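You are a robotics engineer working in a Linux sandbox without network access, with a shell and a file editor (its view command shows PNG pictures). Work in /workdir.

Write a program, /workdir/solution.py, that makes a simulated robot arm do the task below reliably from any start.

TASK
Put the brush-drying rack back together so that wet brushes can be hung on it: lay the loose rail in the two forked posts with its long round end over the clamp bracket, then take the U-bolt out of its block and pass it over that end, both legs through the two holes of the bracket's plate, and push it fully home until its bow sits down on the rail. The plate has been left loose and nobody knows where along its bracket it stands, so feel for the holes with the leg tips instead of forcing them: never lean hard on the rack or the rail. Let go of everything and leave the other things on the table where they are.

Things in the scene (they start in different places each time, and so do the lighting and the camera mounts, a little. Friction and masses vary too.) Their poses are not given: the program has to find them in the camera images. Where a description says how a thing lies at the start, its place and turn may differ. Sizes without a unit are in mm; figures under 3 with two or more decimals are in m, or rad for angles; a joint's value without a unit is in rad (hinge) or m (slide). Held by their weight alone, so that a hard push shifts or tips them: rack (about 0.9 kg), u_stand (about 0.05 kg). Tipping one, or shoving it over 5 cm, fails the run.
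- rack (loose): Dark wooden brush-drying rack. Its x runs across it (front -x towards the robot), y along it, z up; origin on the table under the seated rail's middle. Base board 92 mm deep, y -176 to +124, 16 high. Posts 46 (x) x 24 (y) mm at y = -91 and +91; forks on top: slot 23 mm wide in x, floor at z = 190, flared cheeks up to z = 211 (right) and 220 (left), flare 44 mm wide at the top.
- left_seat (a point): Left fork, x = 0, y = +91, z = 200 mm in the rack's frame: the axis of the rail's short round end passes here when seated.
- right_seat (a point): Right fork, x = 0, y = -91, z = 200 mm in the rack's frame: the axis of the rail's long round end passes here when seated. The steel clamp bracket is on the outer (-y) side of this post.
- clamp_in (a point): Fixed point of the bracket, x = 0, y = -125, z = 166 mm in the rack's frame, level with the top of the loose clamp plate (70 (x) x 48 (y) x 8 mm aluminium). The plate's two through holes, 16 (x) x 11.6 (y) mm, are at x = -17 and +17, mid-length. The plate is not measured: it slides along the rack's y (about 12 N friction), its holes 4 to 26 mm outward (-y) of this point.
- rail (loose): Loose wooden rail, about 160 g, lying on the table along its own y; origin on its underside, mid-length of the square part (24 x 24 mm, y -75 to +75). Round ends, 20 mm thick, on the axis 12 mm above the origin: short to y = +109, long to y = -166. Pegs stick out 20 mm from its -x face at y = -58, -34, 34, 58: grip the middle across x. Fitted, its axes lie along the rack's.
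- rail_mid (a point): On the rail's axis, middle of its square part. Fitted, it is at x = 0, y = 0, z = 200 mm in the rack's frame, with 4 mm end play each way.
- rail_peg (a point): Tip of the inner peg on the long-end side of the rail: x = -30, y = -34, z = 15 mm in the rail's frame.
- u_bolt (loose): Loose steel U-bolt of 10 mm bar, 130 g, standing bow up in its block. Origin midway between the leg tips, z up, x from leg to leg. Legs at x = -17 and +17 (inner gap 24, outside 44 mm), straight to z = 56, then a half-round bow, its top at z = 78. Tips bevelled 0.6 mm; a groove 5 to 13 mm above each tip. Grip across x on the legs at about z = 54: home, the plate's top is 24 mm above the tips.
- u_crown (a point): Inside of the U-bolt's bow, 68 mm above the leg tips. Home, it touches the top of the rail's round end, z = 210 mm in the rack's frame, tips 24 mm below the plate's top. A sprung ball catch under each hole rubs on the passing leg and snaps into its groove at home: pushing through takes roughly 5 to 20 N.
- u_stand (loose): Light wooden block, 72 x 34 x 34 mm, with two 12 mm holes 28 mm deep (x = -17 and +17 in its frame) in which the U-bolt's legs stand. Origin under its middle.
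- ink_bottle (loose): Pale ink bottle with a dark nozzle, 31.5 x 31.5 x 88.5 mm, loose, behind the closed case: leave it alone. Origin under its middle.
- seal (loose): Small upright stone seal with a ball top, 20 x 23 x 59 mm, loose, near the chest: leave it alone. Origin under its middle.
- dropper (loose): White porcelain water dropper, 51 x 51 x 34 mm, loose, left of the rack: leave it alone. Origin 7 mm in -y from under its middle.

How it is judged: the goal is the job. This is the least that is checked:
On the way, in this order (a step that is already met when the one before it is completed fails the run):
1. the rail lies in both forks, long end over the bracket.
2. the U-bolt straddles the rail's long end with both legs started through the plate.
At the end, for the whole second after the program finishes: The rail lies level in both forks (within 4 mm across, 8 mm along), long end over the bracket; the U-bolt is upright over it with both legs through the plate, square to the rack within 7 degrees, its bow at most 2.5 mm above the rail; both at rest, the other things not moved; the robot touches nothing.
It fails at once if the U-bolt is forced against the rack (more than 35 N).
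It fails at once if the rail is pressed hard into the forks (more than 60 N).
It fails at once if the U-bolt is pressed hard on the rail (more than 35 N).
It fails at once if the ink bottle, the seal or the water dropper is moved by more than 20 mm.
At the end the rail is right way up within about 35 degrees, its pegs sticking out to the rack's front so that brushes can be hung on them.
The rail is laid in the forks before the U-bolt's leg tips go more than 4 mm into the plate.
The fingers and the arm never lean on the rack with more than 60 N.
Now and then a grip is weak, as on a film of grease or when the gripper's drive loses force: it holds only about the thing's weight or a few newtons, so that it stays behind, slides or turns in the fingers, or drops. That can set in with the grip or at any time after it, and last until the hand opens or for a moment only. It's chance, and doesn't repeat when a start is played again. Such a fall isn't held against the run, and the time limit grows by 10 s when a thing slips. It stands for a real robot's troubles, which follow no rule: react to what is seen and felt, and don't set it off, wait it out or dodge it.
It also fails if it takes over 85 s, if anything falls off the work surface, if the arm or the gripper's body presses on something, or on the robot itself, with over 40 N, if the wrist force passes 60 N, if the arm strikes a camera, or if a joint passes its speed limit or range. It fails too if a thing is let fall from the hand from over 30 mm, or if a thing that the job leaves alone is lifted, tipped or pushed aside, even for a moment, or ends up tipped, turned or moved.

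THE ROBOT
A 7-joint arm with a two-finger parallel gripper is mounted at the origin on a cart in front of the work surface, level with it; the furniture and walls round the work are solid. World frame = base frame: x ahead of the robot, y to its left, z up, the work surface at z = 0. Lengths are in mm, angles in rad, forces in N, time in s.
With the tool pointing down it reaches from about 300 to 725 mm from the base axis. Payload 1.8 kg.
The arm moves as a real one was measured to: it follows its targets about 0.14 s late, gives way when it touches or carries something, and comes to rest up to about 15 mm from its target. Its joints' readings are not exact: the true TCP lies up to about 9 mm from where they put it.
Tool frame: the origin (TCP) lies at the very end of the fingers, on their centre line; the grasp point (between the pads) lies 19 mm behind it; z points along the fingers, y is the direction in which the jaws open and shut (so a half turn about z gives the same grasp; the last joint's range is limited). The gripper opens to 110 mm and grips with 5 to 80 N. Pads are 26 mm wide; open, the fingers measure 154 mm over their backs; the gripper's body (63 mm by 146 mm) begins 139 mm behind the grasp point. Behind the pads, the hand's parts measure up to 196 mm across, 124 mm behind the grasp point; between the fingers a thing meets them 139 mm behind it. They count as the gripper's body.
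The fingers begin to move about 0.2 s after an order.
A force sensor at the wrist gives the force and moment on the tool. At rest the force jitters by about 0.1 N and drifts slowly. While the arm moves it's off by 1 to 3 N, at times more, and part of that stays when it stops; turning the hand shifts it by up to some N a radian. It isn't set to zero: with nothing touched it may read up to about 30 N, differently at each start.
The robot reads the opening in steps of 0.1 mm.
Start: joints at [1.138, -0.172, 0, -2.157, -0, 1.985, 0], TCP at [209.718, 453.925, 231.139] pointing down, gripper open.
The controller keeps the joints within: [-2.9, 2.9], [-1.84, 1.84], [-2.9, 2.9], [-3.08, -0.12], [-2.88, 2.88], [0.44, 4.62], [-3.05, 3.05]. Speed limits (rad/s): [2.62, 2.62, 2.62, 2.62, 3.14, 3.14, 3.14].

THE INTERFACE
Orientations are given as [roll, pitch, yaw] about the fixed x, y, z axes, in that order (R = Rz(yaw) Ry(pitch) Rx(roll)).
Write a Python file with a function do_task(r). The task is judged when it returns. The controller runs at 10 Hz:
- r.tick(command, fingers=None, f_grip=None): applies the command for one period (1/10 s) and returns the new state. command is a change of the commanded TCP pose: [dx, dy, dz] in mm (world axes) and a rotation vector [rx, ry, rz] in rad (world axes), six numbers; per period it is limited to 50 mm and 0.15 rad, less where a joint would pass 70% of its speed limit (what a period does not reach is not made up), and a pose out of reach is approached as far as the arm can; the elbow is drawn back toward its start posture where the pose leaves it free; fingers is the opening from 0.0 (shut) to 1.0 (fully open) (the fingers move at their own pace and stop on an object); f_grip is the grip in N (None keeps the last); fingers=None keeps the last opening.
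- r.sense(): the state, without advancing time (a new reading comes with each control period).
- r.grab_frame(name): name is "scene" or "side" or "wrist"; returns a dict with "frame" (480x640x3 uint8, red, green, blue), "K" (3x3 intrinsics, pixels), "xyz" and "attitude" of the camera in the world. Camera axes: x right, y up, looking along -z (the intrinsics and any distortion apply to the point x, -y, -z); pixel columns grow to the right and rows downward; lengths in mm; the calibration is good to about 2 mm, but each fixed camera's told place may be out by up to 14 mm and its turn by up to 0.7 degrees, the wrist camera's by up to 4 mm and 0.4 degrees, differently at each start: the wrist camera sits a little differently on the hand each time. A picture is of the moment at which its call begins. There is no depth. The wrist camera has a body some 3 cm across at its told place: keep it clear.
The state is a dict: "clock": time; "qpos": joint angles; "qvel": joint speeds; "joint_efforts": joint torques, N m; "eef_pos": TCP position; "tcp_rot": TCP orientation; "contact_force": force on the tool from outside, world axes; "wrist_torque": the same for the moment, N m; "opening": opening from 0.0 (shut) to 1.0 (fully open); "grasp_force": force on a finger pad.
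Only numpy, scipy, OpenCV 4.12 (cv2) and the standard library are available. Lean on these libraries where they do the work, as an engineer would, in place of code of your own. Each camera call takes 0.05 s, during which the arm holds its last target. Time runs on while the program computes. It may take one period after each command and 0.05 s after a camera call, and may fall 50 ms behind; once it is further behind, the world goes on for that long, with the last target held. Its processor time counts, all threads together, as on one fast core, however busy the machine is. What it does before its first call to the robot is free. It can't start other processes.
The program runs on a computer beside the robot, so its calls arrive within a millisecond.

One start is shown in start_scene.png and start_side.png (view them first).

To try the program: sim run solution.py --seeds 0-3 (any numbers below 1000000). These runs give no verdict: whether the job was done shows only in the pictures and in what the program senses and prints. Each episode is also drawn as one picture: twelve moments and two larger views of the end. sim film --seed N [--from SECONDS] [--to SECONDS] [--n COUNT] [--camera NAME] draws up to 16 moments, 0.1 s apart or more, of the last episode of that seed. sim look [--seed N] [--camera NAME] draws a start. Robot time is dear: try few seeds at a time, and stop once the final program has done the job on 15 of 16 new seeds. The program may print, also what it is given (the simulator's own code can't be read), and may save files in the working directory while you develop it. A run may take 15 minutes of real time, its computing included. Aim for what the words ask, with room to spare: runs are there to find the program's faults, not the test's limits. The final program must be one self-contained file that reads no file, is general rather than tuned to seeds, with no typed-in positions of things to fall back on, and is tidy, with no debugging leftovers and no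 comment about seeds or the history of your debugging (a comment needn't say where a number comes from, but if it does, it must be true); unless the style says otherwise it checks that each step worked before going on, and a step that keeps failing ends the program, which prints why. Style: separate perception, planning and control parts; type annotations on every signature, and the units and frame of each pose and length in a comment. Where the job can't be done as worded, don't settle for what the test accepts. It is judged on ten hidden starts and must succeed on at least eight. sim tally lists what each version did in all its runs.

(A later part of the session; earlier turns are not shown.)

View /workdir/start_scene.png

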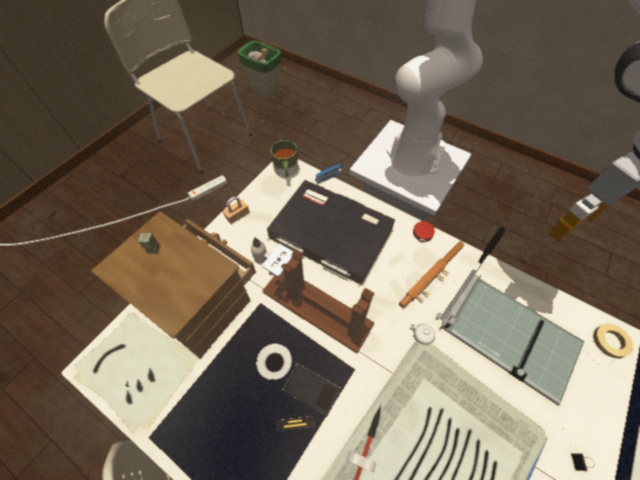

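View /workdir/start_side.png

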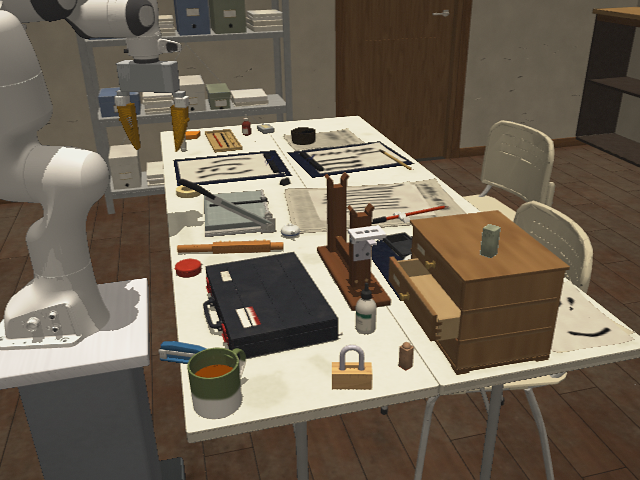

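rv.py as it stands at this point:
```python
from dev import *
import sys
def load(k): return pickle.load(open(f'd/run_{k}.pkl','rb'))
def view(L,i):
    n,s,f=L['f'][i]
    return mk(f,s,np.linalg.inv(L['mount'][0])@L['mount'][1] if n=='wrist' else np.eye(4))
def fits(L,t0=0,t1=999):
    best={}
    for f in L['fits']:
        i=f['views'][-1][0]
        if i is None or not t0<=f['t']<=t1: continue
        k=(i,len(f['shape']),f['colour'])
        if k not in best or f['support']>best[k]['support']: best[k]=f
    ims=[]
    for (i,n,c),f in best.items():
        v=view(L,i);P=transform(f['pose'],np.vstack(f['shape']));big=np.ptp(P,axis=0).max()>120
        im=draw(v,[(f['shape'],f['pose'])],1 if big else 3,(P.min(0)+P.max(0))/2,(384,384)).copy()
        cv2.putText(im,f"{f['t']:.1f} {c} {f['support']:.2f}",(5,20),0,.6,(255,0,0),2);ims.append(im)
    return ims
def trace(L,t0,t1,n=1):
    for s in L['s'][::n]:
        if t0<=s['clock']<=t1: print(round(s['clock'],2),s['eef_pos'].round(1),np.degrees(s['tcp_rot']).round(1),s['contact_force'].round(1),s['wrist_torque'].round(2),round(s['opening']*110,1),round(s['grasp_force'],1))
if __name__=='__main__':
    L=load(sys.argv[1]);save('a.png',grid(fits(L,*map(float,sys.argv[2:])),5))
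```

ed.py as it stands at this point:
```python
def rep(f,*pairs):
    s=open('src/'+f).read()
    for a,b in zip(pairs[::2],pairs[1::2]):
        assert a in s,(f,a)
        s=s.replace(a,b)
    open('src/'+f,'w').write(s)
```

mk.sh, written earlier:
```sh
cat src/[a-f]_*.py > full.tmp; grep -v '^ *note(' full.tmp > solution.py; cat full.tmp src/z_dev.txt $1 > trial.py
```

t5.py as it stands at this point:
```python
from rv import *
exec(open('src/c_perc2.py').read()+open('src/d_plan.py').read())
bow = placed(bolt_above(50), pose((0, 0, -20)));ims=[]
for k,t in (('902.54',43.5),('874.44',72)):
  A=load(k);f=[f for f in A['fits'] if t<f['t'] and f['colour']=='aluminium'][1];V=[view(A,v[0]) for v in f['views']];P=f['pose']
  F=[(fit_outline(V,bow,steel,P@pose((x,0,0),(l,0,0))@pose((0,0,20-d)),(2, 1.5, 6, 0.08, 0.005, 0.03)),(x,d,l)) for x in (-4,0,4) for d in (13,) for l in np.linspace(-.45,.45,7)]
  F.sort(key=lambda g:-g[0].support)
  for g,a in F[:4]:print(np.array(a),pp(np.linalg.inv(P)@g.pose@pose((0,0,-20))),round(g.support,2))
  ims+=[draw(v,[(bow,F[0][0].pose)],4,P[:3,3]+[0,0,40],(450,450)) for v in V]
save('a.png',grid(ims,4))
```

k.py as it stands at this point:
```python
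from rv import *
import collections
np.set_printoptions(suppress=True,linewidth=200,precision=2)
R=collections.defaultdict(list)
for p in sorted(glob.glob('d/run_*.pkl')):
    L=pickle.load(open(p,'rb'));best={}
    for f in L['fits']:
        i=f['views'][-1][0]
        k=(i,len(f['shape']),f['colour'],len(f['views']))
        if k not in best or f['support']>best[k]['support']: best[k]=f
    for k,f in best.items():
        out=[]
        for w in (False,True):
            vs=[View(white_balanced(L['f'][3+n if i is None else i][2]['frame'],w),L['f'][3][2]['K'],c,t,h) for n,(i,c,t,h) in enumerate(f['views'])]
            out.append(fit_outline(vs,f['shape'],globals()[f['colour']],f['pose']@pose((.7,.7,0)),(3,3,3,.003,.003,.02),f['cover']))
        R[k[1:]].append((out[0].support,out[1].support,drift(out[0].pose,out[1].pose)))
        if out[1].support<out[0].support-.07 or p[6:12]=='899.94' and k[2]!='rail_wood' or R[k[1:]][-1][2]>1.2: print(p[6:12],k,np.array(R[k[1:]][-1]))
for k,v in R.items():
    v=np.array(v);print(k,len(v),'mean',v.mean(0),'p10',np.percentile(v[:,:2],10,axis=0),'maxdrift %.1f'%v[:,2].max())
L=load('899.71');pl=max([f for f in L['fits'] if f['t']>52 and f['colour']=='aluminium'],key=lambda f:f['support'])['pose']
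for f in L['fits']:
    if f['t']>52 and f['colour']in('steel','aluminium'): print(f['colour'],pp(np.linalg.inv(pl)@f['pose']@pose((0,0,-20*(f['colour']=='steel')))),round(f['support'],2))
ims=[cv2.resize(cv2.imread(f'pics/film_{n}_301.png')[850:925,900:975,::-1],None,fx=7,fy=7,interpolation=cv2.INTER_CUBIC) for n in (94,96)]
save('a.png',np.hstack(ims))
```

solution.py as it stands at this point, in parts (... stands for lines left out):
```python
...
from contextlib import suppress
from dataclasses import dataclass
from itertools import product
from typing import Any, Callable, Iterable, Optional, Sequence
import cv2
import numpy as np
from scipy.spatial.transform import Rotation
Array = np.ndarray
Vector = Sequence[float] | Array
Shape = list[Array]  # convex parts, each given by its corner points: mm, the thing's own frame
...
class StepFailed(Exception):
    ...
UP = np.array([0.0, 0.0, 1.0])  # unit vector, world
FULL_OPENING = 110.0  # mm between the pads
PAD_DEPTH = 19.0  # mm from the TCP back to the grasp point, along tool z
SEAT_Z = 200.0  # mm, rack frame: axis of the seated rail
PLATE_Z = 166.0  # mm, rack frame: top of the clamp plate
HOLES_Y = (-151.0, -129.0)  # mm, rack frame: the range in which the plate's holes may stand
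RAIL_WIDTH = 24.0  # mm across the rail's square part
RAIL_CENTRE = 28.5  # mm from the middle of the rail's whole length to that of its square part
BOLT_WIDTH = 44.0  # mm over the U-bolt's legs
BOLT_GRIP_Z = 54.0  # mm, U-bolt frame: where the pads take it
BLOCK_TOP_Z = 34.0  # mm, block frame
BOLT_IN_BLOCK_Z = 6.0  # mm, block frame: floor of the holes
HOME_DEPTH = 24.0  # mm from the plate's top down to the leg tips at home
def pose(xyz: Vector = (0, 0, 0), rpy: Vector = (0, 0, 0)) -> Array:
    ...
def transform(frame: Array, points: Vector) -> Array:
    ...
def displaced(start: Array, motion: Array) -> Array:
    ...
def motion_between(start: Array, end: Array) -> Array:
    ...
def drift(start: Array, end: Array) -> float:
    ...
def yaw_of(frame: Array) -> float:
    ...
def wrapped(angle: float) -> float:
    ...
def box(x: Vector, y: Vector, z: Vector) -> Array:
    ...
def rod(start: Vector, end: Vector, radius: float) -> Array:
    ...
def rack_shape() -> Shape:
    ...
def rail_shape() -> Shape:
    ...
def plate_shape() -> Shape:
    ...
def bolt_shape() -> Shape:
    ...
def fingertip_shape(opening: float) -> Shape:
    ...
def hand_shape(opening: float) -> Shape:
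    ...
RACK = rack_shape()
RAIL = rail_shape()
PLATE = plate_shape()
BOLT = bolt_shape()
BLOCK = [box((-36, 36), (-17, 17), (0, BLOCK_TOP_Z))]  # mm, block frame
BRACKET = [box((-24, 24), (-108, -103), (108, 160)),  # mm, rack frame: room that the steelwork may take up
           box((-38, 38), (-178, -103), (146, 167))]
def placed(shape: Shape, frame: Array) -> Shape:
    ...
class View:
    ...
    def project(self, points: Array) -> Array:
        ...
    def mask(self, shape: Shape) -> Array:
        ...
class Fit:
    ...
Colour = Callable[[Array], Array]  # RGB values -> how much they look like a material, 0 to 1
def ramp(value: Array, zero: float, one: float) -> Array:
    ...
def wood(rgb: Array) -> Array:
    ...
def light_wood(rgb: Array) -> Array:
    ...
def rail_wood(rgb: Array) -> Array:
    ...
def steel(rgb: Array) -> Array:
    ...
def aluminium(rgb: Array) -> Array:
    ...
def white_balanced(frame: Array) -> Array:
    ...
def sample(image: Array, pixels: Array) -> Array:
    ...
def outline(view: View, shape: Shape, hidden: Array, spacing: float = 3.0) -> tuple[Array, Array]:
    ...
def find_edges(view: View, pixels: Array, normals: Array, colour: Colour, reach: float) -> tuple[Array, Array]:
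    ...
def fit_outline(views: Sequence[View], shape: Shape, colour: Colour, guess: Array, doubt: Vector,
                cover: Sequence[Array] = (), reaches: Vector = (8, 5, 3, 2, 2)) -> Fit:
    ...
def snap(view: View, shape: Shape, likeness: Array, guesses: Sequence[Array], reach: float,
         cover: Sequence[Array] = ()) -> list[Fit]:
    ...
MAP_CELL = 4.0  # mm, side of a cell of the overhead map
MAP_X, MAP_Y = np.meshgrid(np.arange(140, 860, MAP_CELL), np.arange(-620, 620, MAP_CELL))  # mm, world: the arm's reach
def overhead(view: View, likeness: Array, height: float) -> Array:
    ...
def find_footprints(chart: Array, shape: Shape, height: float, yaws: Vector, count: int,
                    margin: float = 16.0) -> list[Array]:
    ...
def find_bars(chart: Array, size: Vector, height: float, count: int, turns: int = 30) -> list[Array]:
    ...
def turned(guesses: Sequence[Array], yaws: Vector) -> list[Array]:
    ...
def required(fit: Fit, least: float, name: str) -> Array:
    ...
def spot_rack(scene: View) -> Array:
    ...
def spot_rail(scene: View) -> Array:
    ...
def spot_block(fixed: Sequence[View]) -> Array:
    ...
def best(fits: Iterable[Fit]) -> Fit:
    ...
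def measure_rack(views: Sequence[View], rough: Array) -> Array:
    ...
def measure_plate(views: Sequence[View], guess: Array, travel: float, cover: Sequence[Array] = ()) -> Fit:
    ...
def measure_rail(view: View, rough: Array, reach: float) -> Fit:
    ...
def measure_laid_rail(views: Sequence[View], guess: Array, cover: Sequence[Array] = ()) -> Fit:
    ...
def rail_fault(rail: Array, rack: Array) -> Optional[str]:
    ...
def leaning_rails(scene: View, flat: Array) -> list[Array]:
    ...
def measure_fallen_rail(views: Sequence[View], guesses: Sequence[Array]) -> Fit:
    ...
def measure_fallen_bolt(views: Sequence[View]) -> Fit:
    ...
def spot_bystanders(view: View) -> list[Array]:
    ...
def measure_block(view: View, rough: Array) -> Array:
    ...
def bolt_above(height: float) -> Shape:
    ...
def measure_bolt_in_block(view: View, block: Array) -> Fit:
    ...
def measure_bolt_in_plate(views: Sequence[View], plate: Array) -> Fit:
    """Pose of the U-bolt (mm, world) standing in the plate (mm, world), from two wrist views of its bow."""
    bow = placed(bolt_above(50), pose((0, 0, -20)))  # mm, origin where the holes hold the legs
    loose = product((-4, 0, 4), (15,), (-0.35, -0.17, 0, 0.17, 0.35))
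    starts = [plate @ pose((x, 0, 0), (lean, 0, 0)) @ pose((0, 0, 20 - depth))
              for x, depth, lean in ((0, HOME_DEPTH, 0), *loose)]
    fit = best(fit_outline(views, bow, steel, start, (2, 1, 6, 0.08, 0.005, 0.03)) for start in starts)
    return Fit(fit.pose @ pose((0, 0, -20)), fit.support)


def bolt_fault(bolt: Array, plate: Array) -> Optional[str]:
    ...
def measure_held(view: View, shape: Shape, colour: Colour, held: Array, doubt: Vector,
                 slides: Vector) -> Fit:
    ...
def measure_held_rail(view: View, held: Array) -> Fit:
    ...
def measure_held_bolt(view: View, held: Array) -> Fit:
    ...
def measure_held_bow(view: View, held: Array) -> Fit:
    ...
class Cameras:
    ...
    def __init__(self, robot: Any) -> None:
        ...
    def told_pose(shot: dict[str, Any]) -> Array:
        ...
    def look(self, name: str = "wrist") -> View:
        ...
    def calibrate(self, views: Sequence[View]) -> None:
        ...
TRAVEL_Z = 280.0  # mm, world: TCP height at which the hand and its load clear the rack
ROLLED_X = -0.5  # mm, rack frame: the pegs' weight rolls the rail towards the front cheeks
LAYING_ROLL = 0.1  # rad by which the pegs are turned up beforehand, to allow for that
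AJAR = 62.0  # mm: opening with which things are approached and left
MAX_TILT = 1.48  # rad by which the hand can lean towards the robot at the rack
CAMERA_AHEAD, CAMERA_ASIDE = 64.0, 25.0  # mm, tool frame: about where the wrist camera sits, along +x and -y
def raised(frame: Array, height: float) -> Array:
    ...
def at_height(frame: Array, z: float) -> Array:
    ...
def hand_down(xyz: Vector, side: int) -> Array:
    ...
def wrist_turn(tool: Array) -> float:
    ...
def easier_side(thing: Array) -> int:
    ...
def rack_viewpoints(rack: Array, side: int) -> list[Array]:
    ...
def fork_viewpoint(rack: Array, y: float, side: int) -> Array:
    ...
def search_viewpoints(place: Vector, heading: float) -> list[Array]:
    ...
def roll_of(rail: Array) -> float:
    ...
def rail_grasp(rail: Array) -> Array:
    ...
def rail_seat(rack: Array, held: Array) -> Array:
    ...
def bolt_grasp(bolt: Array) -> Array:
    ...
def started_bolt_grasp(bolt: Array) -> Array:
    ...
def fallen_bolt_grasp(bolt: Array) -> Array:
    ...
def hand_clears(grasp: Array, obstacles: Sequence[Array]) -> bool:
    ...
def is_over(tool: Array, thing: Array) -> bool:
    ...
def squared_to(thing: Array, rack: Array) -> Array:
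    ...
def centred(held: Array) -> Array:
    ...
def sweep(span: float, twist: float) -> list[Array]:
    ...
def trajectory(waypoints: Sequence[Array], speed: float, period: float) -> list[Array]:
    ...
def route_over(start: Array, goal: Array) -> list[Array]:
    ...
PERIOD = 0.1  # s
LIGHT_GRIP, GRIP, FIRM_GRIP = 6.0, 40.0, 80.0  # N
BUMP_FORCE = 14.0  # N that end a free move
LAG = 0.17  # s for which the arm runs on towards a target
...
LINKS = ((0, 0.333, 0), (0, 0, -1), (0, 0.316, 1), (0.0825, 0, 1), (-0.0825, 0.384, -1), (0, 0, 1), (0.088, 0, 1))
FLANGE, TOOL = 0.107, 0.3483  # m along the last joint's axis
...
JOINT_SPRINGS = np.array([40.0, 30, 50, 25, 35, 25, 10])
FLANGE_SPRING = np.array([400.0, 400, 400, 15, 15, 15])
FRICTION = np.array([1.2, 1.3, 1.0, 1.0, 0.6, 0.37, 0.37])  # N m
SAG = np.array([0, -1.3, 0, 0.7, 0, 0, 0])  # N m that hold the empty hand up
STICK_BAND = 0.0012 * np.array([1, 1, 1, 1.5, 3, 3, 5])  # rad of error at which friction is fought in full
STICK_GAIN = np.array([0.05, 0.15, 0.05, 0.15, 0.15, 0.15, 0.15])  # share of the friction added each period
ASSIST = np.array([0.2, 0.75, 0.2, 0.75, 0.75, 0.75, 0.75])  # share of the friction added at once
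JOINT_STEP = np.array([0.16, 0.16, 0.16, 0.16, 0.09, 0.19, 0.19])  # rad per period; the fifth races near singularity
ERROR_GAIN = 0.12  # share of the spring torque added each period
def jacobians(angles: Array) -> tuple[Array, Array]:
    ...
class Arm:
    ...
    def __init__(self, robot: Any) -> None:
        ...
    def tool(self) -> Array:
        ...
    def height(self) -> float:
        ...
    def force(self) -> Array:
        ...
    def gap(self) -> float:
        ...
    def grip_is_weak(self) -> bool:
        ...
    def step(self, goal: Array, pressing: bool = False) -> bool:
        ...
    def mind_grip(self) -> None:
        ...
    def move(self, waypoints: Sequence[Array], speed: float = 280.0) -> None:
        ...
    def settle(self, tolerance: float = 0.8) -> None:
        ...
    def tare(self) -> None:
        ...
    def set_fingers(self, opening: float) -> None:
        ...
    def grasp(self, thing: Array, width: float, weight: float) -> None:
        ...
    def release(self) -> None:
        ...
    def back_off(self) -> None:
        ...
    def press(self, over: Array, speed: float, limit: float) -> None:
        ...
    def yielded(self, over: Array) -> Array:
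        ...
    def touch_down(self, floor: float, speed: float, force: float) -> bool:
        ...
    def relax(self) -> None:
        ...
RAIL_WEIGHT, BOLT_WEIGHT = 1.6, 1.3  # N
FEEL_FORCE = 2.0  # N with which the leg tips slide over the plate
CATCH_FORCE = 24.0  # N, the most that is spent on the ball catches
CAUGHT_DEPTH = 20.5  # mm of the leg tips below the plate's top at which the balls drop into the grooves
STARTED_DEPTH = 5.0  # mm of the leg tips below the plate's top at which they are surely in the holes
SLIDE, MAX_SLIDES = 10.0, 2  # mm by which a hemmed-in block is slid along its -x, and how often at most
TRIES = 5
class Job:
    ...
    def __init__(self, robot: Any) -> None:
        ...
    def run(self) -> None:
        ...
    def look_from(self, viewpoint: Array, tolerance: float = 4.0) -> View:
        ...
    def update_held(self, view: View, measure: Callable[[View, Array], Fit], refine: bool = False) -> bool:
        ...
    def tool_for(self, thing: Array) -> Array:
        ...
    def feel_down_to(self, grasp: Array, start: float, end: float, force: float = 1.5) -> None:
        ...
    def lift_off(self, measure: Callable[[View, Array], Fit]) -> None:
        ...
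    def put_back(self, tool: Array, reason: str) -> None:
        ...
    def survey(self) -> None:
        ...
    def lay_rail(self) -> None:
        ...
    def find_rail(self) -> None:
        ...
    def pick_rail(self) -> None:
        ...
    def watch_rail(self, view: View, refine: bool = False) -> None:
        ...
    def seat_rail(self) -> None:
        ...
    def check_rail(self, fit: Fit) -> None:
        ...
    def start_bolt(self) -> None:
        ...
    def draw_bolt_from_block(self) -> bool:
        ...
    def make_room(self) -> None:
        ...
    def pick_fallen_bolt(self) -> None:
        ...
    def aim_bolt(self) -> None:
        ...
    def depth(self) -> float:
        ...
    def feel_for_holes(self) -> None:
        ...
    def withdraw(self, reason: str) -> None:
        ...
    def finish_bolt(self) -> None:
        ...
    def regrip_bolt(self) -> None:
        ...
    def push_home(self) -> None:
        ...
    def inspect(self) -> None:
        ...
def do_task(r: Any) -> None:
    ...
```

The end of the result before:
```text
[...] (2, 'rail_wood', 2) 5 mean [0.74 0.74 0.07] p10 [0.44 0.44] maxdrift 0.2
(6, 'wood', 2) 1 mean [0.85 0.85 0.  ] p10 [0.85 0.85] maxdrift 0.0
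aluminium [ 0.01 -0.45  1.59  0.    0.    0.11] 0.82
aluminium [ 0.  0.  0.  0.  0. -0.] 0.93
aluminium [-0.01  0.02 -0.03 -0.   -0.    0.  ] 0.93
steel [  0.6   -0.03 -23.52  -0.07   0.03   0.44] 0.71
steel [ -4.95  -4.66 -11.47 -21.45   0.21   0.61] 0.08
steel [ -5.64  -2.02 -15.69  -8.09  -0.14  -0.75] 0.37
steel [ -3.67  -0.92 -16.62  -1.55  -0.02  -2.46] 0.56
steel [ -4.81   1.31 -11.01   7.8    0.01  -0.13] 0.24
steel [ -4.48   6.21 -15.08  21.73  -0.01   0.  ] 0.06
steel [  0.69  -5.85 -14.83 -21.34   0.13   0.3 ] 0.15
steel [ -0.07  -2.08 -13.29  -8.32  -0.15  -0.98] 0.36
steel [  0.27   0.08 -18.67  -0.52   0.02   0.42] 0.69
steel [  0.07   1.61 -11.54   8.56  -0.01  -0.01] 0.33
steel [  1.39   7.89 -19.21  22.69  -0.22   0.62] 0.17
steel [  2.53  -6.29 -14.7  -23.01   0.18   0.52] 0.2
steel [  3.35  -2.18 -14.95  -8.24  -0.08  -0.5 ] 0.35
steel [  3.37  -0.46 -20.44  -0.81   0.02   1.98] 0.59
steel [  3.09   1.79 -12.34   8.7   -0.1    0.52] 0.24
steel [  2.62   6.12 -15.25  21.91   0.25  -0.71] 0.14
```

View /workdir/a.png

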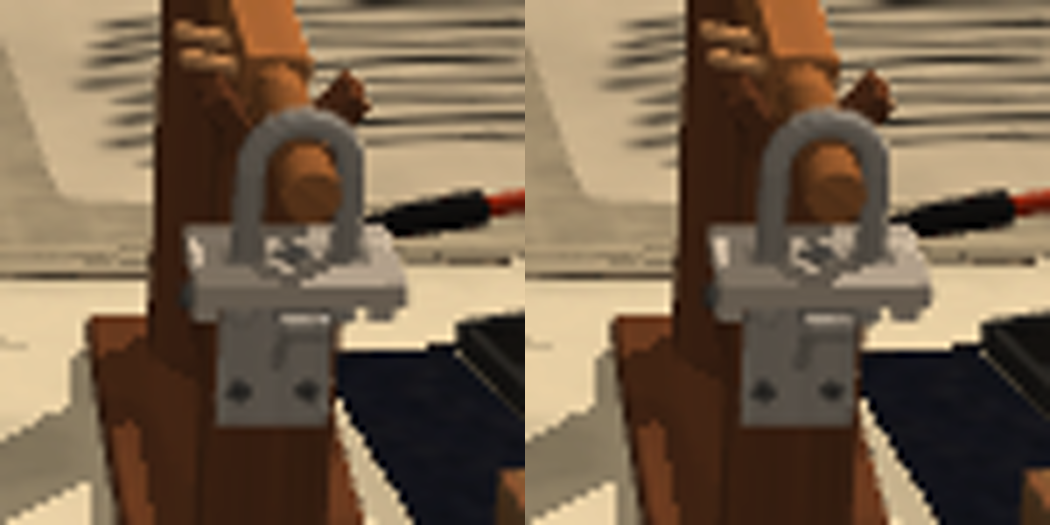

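```bash
cd /workdir && cat > k.py <<'E'
from rv import *
exec(open('src/c_perc2.py').read())
np.set_printoptions(suppress=True,linewidth=200,precision=2)
for p in sorted(glob.glob('d/run_*.pkl')):
    L=pickle.load(open(p,'rb'))
    V=lambda f,w:[View(white_balanced(L['f'][i][2]['frame'],w),L['f'][3][2]['K'],c,t,h) for (i,c,t,h) in f['views']]
    S=[f for f in L['fits'] if f['colour']=='steel']
    if not S: continue
    blk=S[0]['guess']@pose((0,0,-BOLT_IN_BLOCK_Z));s=p[6:12]
    for w in (False,True):
        v=V(S[0],w)[0];b=measure_block(v,blk);f=measure_bolt_in_block(v,b);s+=' | %.2f %s'%(f.support,pp(np.linalg.inv(blk)@f.pose)[:3].round(1))
    T=[f for f in L['fits'] if f['colour']=='aluminium' and len(f['views'])==2]
    for i in sorted({f['views'][-1][0] for f in T}):
        g=max([f for f in T if f['views'][-1][0]==i],key=lambda f:f['support']);pl=g['pose'];s+='\n      inspect'
        for w in (False,True):
            vs=V(g,w);f=measure_bolt_in_plate(vs,pl);s+='  %.2f %.1f'%(f.support,pp(np.linalg.inv(pl)@f.pose)[2])
        bow=placed(bolt_above(50), pose((0, 0, -20)))
        for st in (f.pose@pose((0,0,20)),fit_outline(vs,bow,steel,pl@pose((0,0,5)),(2, 1, 6, 0.08, 0.005, 0.03)).pose):
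            f2=fit_outline(vs,bow,steel,st,(2, 1, 6, 0.08, 0.005, 0.03));s+='   refit %.1f -> %.2f %.1f'%(pp(np.linalg.inv(pl)@st)[2]-20,f2.support,pp(np.linalg.inv(pl)@f2.pose)[2]-20)
    print(s)
E
python3 k.py
```

```text
870.02 | 0.88 [-0.  0.  6.] | 0.82 [0. 0. 6.]
      inspect  0.78 -23.8  0.77 -23.5   refit -23.5 -> 0.76 -23.7   refit -23.5 -> 0.76 -23.7
871.64 | 0.84 [-0.1 -0.   6.1] | 0.85 [-0.1 -0.   6.1]
873.56 | 0.83 [ 0.2 -0.   6. ] | 0.85 [ 0.3 -0.   6. ]
874.44 | 0.87 [-0.5  0.1  6. ] | 0.88 [-0.5  0.1  6. ]
      inspect  0.84 -18.9  0.85 -18.9   refit -20.4 -> 0.86 -20.5   refit -16.0 -> 0.28 -16.7
      inspect  0.86 -18.8  0.85 -18.8   refit -20.3 -> 0.84 -20.6   refit -15.6 -> 0.27 -16.1
      inspect  0.84 -18.6  0.87 -18.4   refit -19.9 -> 0.84 -20.1   refit -16.3 -> 0.28 -17.2
      inspect  0.85 -18.2  0.86 -18.2   refit -19.7 -> 0.83 -19.8   refit -16.3 -> 0.25 -16.9
      inspect  0.87 -18.3  0.88 -18.3   refit -19.7 -> 0.86 -19.9   refit -14.9 -> 0.28 -16.1
875.12 | 0.81 [ 0.  -0.3  5.9] | 0.80 [ 0.  -0.3  6. ]
      inspect  0.65 -24.1  0.61 -25.1   refit -25.1 -> 0.58 -25.4   refit -23.9 -> 0.58 -25.4
877.45 | 0.78 [-0.   0.1  6. ] | 0.83 [-0.1  0.1  5.9]
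879.36 | 0.85 [0.1 0.1 6. ] | 0.83 [0.1 0.1 6. ]
      inspect  0.84 -23.1  0.86 -23.2   refit -23.2 -> 0.86 -23.2   refit -22.6 -> 0.85 -23.2
880.49 | 0.78 [ 0.  -0.   5.9] | 0.78 [ 0.  -0.   5.9]
      inspect  0.77 -23.2  0.78 -23.8   refit -23.8 -> 0.76 -23.8   refit -22.9 -> 0.76 -23.8
881.84 | 0.72 [0.1 0.  6. ] | 0.74 [0.2 0.  6.1]
      inspect  0.70 -23.5  0.68 -23.5   refit -23.5 -> 0.72 -23.2   refit -21.5 -> 0.69 -22.7
887.71 | 0.82 [-0.2 -0.1  6. ] | 0.85 [-0.2 -0.1  6. ]
      inspect  0.20 -17.2  0.20 -17.3   refit -17.7 -> 0.18 -16.4   refit -13.9 -> 0.12 -12.7
      inspect  0.76 -24.0  0.76 -24.0   refit -24.0 -> 0.73 -24.2   refit -24.1 -> 0.74 -24.2
888.34 | 0.88 [ 0. -0.  6.] | 0.88 [ 0. -0.  6.]
      inspect  0.81 -16.6  0.80 -16.6   refit -16.8 -> 0.79 -16.8   refit -11.8 -> 0.34 -7.2
      inspect  0.85 -16.0  0.85 -16.0   refit -16.1 -> 0.84 -16.2   refit -10.8 -> 0.29 -10.2
      inspect  0.84 -24.2  0.82 -24.2   refit -24.2 -> 0.83 -24.3   refit -23.9 -> 0.80 -24.2
891.02 | 0.76 [0.  0.  6.1] | 0.75 [0.  0.  6.1]
      inspect  0.75 -23.4  0.75 -23.0   refit -23.0 -> 0.72 -23.9   refit -23.4 -> 0.74 -23.9
892.64 | 0.85 [-0.3  0.   6.1] | 0.84 [-0.3  0.   6.1]
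      inspect  0.81 -25.6  0.81 -25.6   refit -25.6 -> 0.81 -25.6   refit -25.4 -> 0.81 -25.6
898.28 | 0.75 [-0.1  0.1  6.1] | 0.75 [-0.1  0.1  6.1]
      inspect  0.77 -23.4  0.79 -23.3   refit -23.3 -> 0.77 -23.6   refit -23.3 -> 0.77 -23.6
898.44 | 0.77 [-0.4  0.   6. ] | 0.84 [-0.4  0.   6. ]
      inspect  0.71 -23.4  0.75 -23.5   refit -23.5 -> 0.69 -24.0   refit -23.5 -> 0.69 -24.0
899.71 | 0.81 [-0.3  0.1  5.8] | 0.80 [-0.3  0.1  5.8]
      inspect  0.71 -23.5  0.71 -23.4   refit -23.4 -> 0.73 -23.5   refit -19.2 -> 0.76 -22.2
899.94 | 0.01 [ 0.1 -0.   6. ] | 0.75 [-0.1  0.1  6. ]
900.05 | 0.82 [-0.1  0.1  6. ] | 0.80 [-0.1  0.1  6. ]
902.54 | 0.86 [-0.4  0.1  6.1] | 0.86 [-0.4  0.1  6.1]
      inspect  0.83 -18.2  0.84 -18.2   refit -19.7 -> 0.82 -19.9   refit -13.9 -> 0.27 -11.5
      inspect  0.86 -18.2  0.86 -18.0   refit -19.5 -> 0.86 -19.7   refit -13.1 -> 0.25 -10.2
      inspect  0.70 -23.2  0.71 -23.2   refit -23.3 -> 0.75 -23.0   refit -15.2 -> 0.75 -22.6
907.32 | 0.76 [-0.3  0.1  6. ] | 0.79 [-0.3  0.   6. ]
907.35 | 0.66 [-0.   0.1  6. ] | 0.66 [-0.   0.1  6. ]
      inspect  0.23 -19.0  0.24 -15.5   refit -15.9 -> 0.24 -14.3   refit -18.7 -> 0.08 -19.0
      inspect  0.20 -15.9  0.22 -15.2   refit -15.5 -> 0.20 -14.8   refit -18.0 -> 0.10 -18.5
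      inspect  0.19 -15.6  0.19 -14.0   refit -14.3 -> 0.15 -13.7   refit -18.6 -> 0.08 -18.4
```

```bash
cd /workdir && set -e; python3 - <<'E'
from ed import rep
rep('c_perc2.py','''    fit = best(fit_outline(views, bow, steel, start, (2, 1, 6, 0.08, 0.005, 0.03)) for start in starts)
''','''    doubt = (2, 1, 6, 0.08, 0.005, 0.03)
    rough = best(fit_outline(views, bow, steel, start, doubt) for start in starts)
    fit = fit_outline(views, bow, steel, rough.pose, doubt)
''')
E
sh mk.sh; md5sum solution.py; sim run solution.py --seeds 302 2>&1 | tail
```

```text
808bba000d28b7c7daeb36f37cc37968  solution.py
seed 302: ran (47.78 s, 0.47 s of it while the program computed)
  peaks (forces smoothed over 0.04 s; joint_speed as a share of its limit): {'wrist_N': 4.26, 'joint_speed': 0.57}
  printed:
    Done: the rail lies in the forks, rolled -2 degrees, and the U-bolt is home with its tips 23.9 mm below the plate's top.
seed 302 drawn, picture: /workdir/pics/film_97_302.png
1 run
```

```bash
cd /workdir && sim run solution.py --seeds 400-407 2>&1 | tail -60
```

```text
seed 400: ran (49.15 s, 0.65 s of it while the program computed)
  peaks (forces smoothed over 0.04 s; joint_speed as a share of its limit): {'wrist_N': 4.5, 'joint_speed': 0.55}
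  printed:
    Done: the rail lies in the forks, rolled -9 degrees, and the U-bolt is home with its tips 22.9 mm below the plate's top.
seed 401: ran (48.99 s, 0.49 s of it while the program computed)
  peaks (forces smoothed over 0.04 s; joint_speed as a share of its limit): {'wrist_N': 5.38, 'joint_speed': 0.58}
  printed:
    Done: the rail lies in the forks, rolled -9 degrees, and the U-bolt is home with its tips 23.5 mm below the plate's top.
seed 402: ran (47.53 s, 0.62 s of it while the program computed)
  peaks (forces smoothed over 0.04 s; joint_speed as a share of its limit): {'wrist_N': 4.34, 'joint_speed': 0.48}
  printed:
    Done: the rail lies in the forks, rolled -3 degrees, and the U-bolt is home with its tips 23.8 mm below the plate's top.
seed 403: ran (45.38 s, 0.48 s of it while the program computed)
  peaks (forces smoothed over 0.04 s; joint_speed as a share of its limit): {'wrist_N': 5.22, 'joint_speed': 0.5}
  printed:
    Done: the rail lies in the forks, rolled -1 degrees, and the U-bolt is home with its tips 24.8 mm below the plate's top.
seed 404: ran (47.99 s, 0.59 s of it while the program computed)
  peaks (forces smoothed over 0.04 s; joint_speed as a share of its limit): {'wrist_N': 4.04, 'joint_speed': 0.59}
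  printed:
    Done: the rail lies in the forks, rolled -7 degrees, and the U-bolt is home with its tips 24.5 mm below the plate's top.
seed 405: ran (47.73 s, 0.53 s of it while the program computed)
  peaks (forces smoothed over 0.04 s; joint_speed as a share of its limit): {'wrist_N': 4.63, 'joint_speed': 0.58}
  printed:
    Done: the rail lies in the forks, rolled -11 degrees, and the U-bolt is home with its tips 22.2 mm below the plate's top.
seed 406: ran (48.09 s, 0.69 s of it while the program computed)
  peaks (forces smoothed over 0.04 s; joint_speed as a share of its limit): {'wrist_N': 4.27, 'joint_speed': 0.57}
  printed:
    Done: the rail lies in the forks, rolled -9 degrees, and the U-bolt is home with its tips 23.8 mm below the plate's top.
seed 407: ran (47.92 s, 0.62 s of it while the program computed)
  peaks (forces smoothed over 0.04 s; joint_speed as a share of its limit): {'wrist_N': 4.45, 'joint_speed': 0.62}
  printed:
    Done: the rail lies in the forks, rolled -3 degrees, and the U-bolt is home with its tips 25.5 mm below the plate's top.
seed 400 drawn, picture: /workdir/pics/film_105_400.png
seed 401 drawn, picture: /workdir/pics/film_105_401.png
seed 402 drawn, picture: /workdir/pics/film_105_402.png
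seed 403 drawn, picture: /workdir/pics/film_105_403.png
seed 404 drawn, picture: /workdir/pics/film_105_404.png
seed 405 drawn, picture: /workdir/pics/film_105_405.png
seed 406 drawn, picture: /workdir/pics/film_105_406.png
seed 407 drawn, picture: /workdir/pics/film_105_407.png
8 run
```

```bash
cd /workdir && sim run solution.py --seeds 408-415 2>&1 | tail -60
```

```text
seed 408: ran (49.91 s, 0.51 s of it while the program computed)
  peaks (forces smoothed over 0.04 s; joint_speed as a share of its limit): {'wrist_N': 4.39, 'joint_speed': 0.56}
  printed:
    Done: the rail lies in the forks, rolled -1 degrees, and the U-bolt is home with its tips 23.1 mm below the plate's top.
seed 409: ran (48.83 s, 0.53 s of it while the program computed)
  peaks (forces smoothed over 0.04 s; joint_speed as a share of its limit): {'wrist_N': 3.84, 'joint_speed': 0.58}
  printed:
    Done: the rail lies in the forks, rolled -5 degrees, and the U-bolt is home with its tips 22.8 mm below the plate's top.
seed 410: ran (59.22 s, 0.67 s of it while the program computed)
  peaks (forces smoothed over 0.04 s; joint_speed as a share of its limit): {'wrist_N': 4.32, 'joint_speed': 0.57}
  printed:
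    Try 1 at starting the U-bolt failed at 34.7 s: the grip was weak.
    Done: the rail lies in the forks, rolled -8 degrees, and the U-bolt is home with its tips 23.7 mm below the plate's top.
seed 411: ran (48.13 s, 0.72 s of it while the program computed)
  peaks (forces smoothed over 0.04 s; joint_speed as a share of its limit): {'wrist_N': 4.48, 'joint_speed': 0.56}
  printed:
    Done: the rail lies in the forks, rolled -3 degrees, and the U-bolt is home with its tips 23.0 mm below the plate's top.
seed 412: ran (48.61 s, 0.61 s of it while the program computed)
  peaks (forces smoothed over 0.04 s; joint_speed as a share of its limit): {'wrist_N': 4.51, 'joint_speed': 0.37}
  printed:
    Done: the rail lies in the forks, rolled -9 degrees, and the U-bolt is home with its tips 24.1 mm below the plate's top.
seed 413: ran (89.07 s, 1.27 s of it while the program computed)
  peaks (forces smoothed over 0.04 s; joint_speed as a share of its limit): {'wrist_N': 3.86, 'joint_speed': 0.63}
  printed:
    Try 1 at starting the U-bolt failed at 43.9 s: the legs did not enter the holes.
    Try 2 at starting the U-bolt failed at 52.2 s: the legs did not enter the holes.
    Try 3 at starting the U-bolt failed at 61.8 s: the legs did not enter the holes.
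    Try 1 at pushing the U-bolt home failed at 76.3 s: the U-bolt stands 8 mm short of home.
    Done: the rail lies in the forks, rolled -3 degrees, and the U-bolt is home with its tips 24.3 mm below the plate's top.
seed 414: ran (49.68 s, 0.58 s of it while the program computed)
  peaks (forces smoothed over 0.04 s; joint_speed as a share of its limit): {'wrist_N': 4.3, 'joint_speed': 0.58}
  printed:
    Done: the rail lies in the forks, rolled -8 degrees, and the U-bolt is home with its tips 23.8 mm below the plate's top.
seed 415: ran (57.31 s, 0.46 s of it while the program computed)
  peaks (forces smoothed over 0.04 s; joint_speed as a share of its limit): {'wrist_N': 4.04, 'joint_speed': 0.36}
  printed:
    Try 1 at starting the U-bolt failed at 32.2 s: the grip was weak.
    Done: the rail lies in the forks, rolled -6 degrees, and the U-bolt is home with its tips 25.3 mm below the plate's top.
seed 408 drawn, picture: /workdir/pics/film_113_408.png
seed 409 drawn, picture: /workdir/pics/film_113_409.png
seed 410 drawn, picture: /workdir/pics/film_113_410.png
seed 411 drawn, picture: /workdir/pics/film_113_411.png
seed 412 drawn, picture: /workdir/pics/film_113_412.png
seed 413 drawn, picture: /workdir/pics/film_113_413.png
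seed 414 drawn, picture: /workdir/pics/film_113_414.png
seed 415 drawn, picture: /workdir/pics/film_113_415.png
8 run
```

```bash
cd /workdir && sim film --seed 413 --from 32 --to 77 --n 16 --camera wrist; cp $(ls -t pics/part_*413.png | head -1) b.png; python3 - <<'E'
import cv2,numpy as np
A=[]
for s in range(400,416):
    im=cv2.imread(f'pics/film_{105 if s<408 else 113}_{s}.png')[805:1065,830:1050]
    im=cv2.resize(im,None,fx=1.9,fy=1.9,interpolation=cv2.INTER_CUBIC);cv2.putText(im,str(s),(5,25),0,.8,(0,0,255),2);A.append(im)
cv2.imwrite('a.png',np.vstack([np.hstack(A[i:i+4]) for i in range(0,16,4)]))
E
```

View /workdir/b.png

View /workdir/a.png

```text
picture: /workdir/pics/part_6_413.png
```

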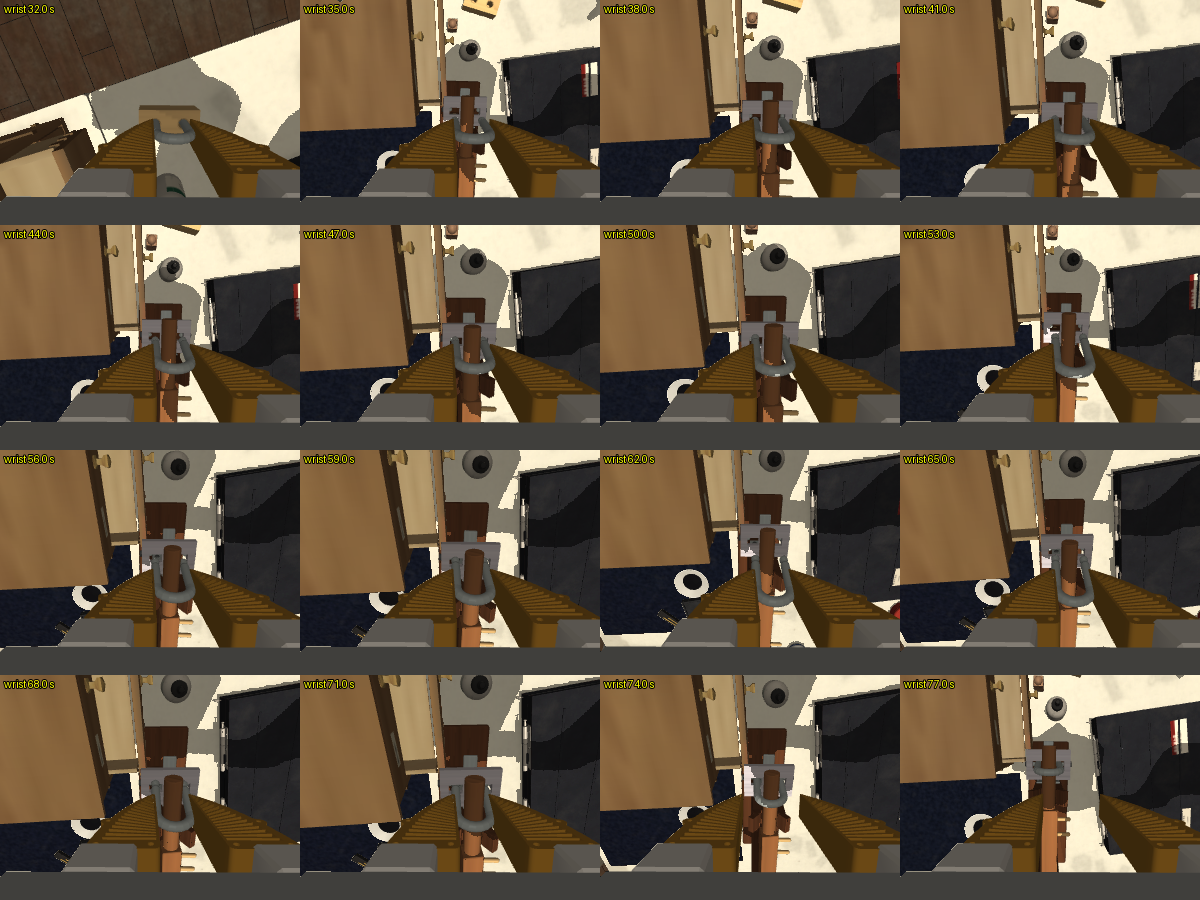

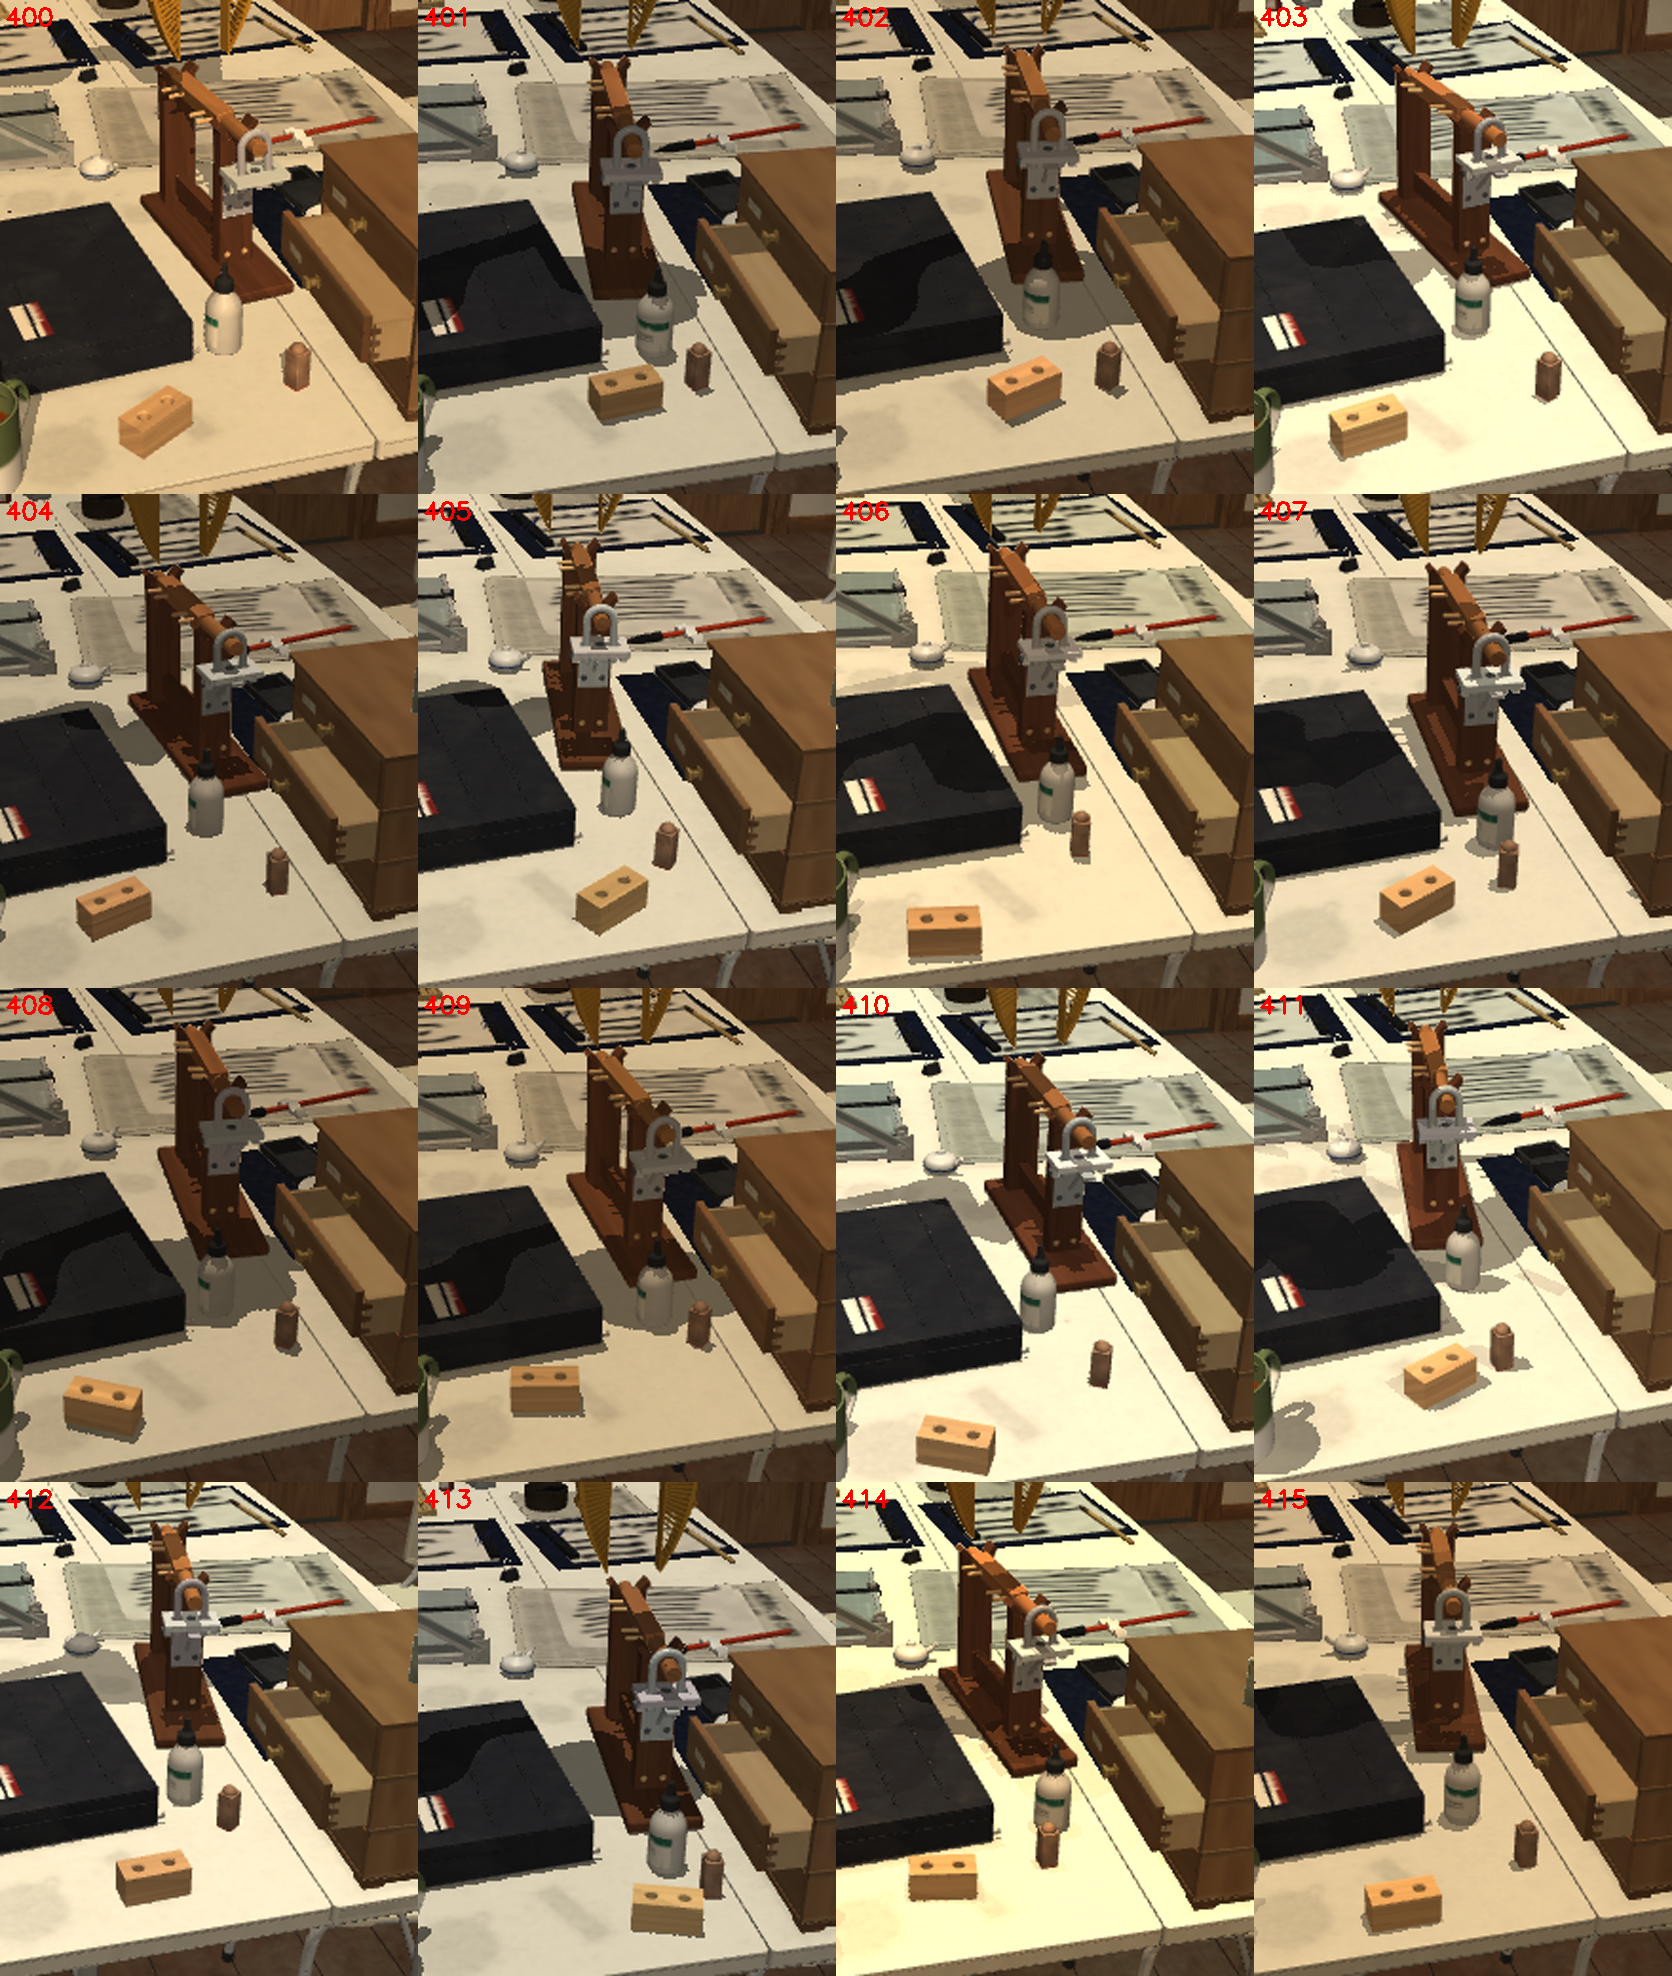

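```bash
cd /workdir && md5sum solution.py; rm -f solution_v_15of16.bak; sim tally | tail -14; awk 'length>120' solution.py | wc -l; grep -n -i "note(\|seed\|open(\|pickle" solution.py; sed -n 1,28p solution.py; python3 - <<'E'
import ast,re
s=open('solution.py').read();t=ast.parse(s)
for n in ast.walk(t):
    if isinstance(n,ast.FunctionDef):
        if n.returns is None or any(a.annotation is None and a.arg!='self' for a in n.args.args): print('unannotated',n.name)
        if len(re.findall(r'\b'+n.name+r'\b',s))<2: print('unreferenced',n.name)
E
```

```text
808bba000d28b7c7daeb36f37cc37968  solution.py
versions 1-20: 51 runs
version 21, trial.py: 2 runs, on seeds 20-21; peak wrist force 4 N, highest fall 0 mm, largest shift of a thing to be left alone 1 mm
version 22, solution.py: 16 runs, on seeds 100-115; peak wrist force 16 N, highest fall 0 mm, largest shift of a thing to be left alone 2 mm
version 23, trial.py: 1 runs, on seeds 109; peak wrist force 16 N, highest fall 0 mm, largest shift of a thing to be left alone 0 mm
version 24, trial.py: 1 runs, on seeds 109; peak wrist force 18 N, highest fall 0 mm, largest shift of a thing to be left alone 0 mm
version 25, trial.py: 1 runs, on seeds 109; peak wrist force 7 N, highest fall 0 mm, largest shift of a thing to be left alone 0 mm
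version 26, trial.py: 1 runs, on seeds 109; peak wrist force 8 N, highest fall 0 mm, largest shift of a thing to be left alone 6 mm
version 27, solution.py: 11 runs, on seeds 200-210; peak wrist force 15 N, highest fall 0 mm, largest shift of a thing to be left alone 3 mm
version 28, trial.py: 1 runs, on seeds 207; peak wrist force 11 N, highest fall 0 mm, largest shift of a thing to be left alone 8 mm
version 29, trial.py: 1 runs, on seeds 109; peak wrist force 9 N, highest fall 0 mm, largest shift of a thing to be left alone 13 mm
version 30, solution.py: 8 runs, on seeds 300-307; peak wrist force 7 N, highest fall 0 mm, largest shift of a thing to be left alone 2 mm
version 31, trial.py: 2 runs, on seeds 301-302; peak wrist force 4 N, highest fall 0 mm, largest shift of a thing to be left alone 2 mm
version 32, solution.py as it stands: 17 runs, on seeds 302,400-415; peak wrist force 5 N, highest fall 0 mm, largest shift of a thing to be left alone 2 mm
0
"""Reassemble the brush-drying rack: lay the rail in the forks, then clamp it with the U-bolt.

Lengths are in mm, angles in rad, forces in N and times in s unless a comment says otherwise.
A pose is a 4x4 matrix that takes points from a thing's own frame to the frame named beside it.
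"World" is the robot's base frame as the joint readings give it.

The parts, in order: geometry, perception, planning, control, and the job that ties them together.
"""
from contextlib import suppress
from dataclasses import dataclass
from itertools import product
from typing import Any, Callable, Iterable, Optional, Sequence

import cv2
import numpy as np
from scipy.spatial.transform import Rotation

Array = np.ndarray
Vector = Sequence[float] | Array
Shape = list[Array]  # convex parts, each given by its corner points: mm, the thing's own frame

cv2.setNumThreads(1)


class StepFailed(Exception):
    """A step did not do what it should; the message says why."""


unreferenced do_task
```

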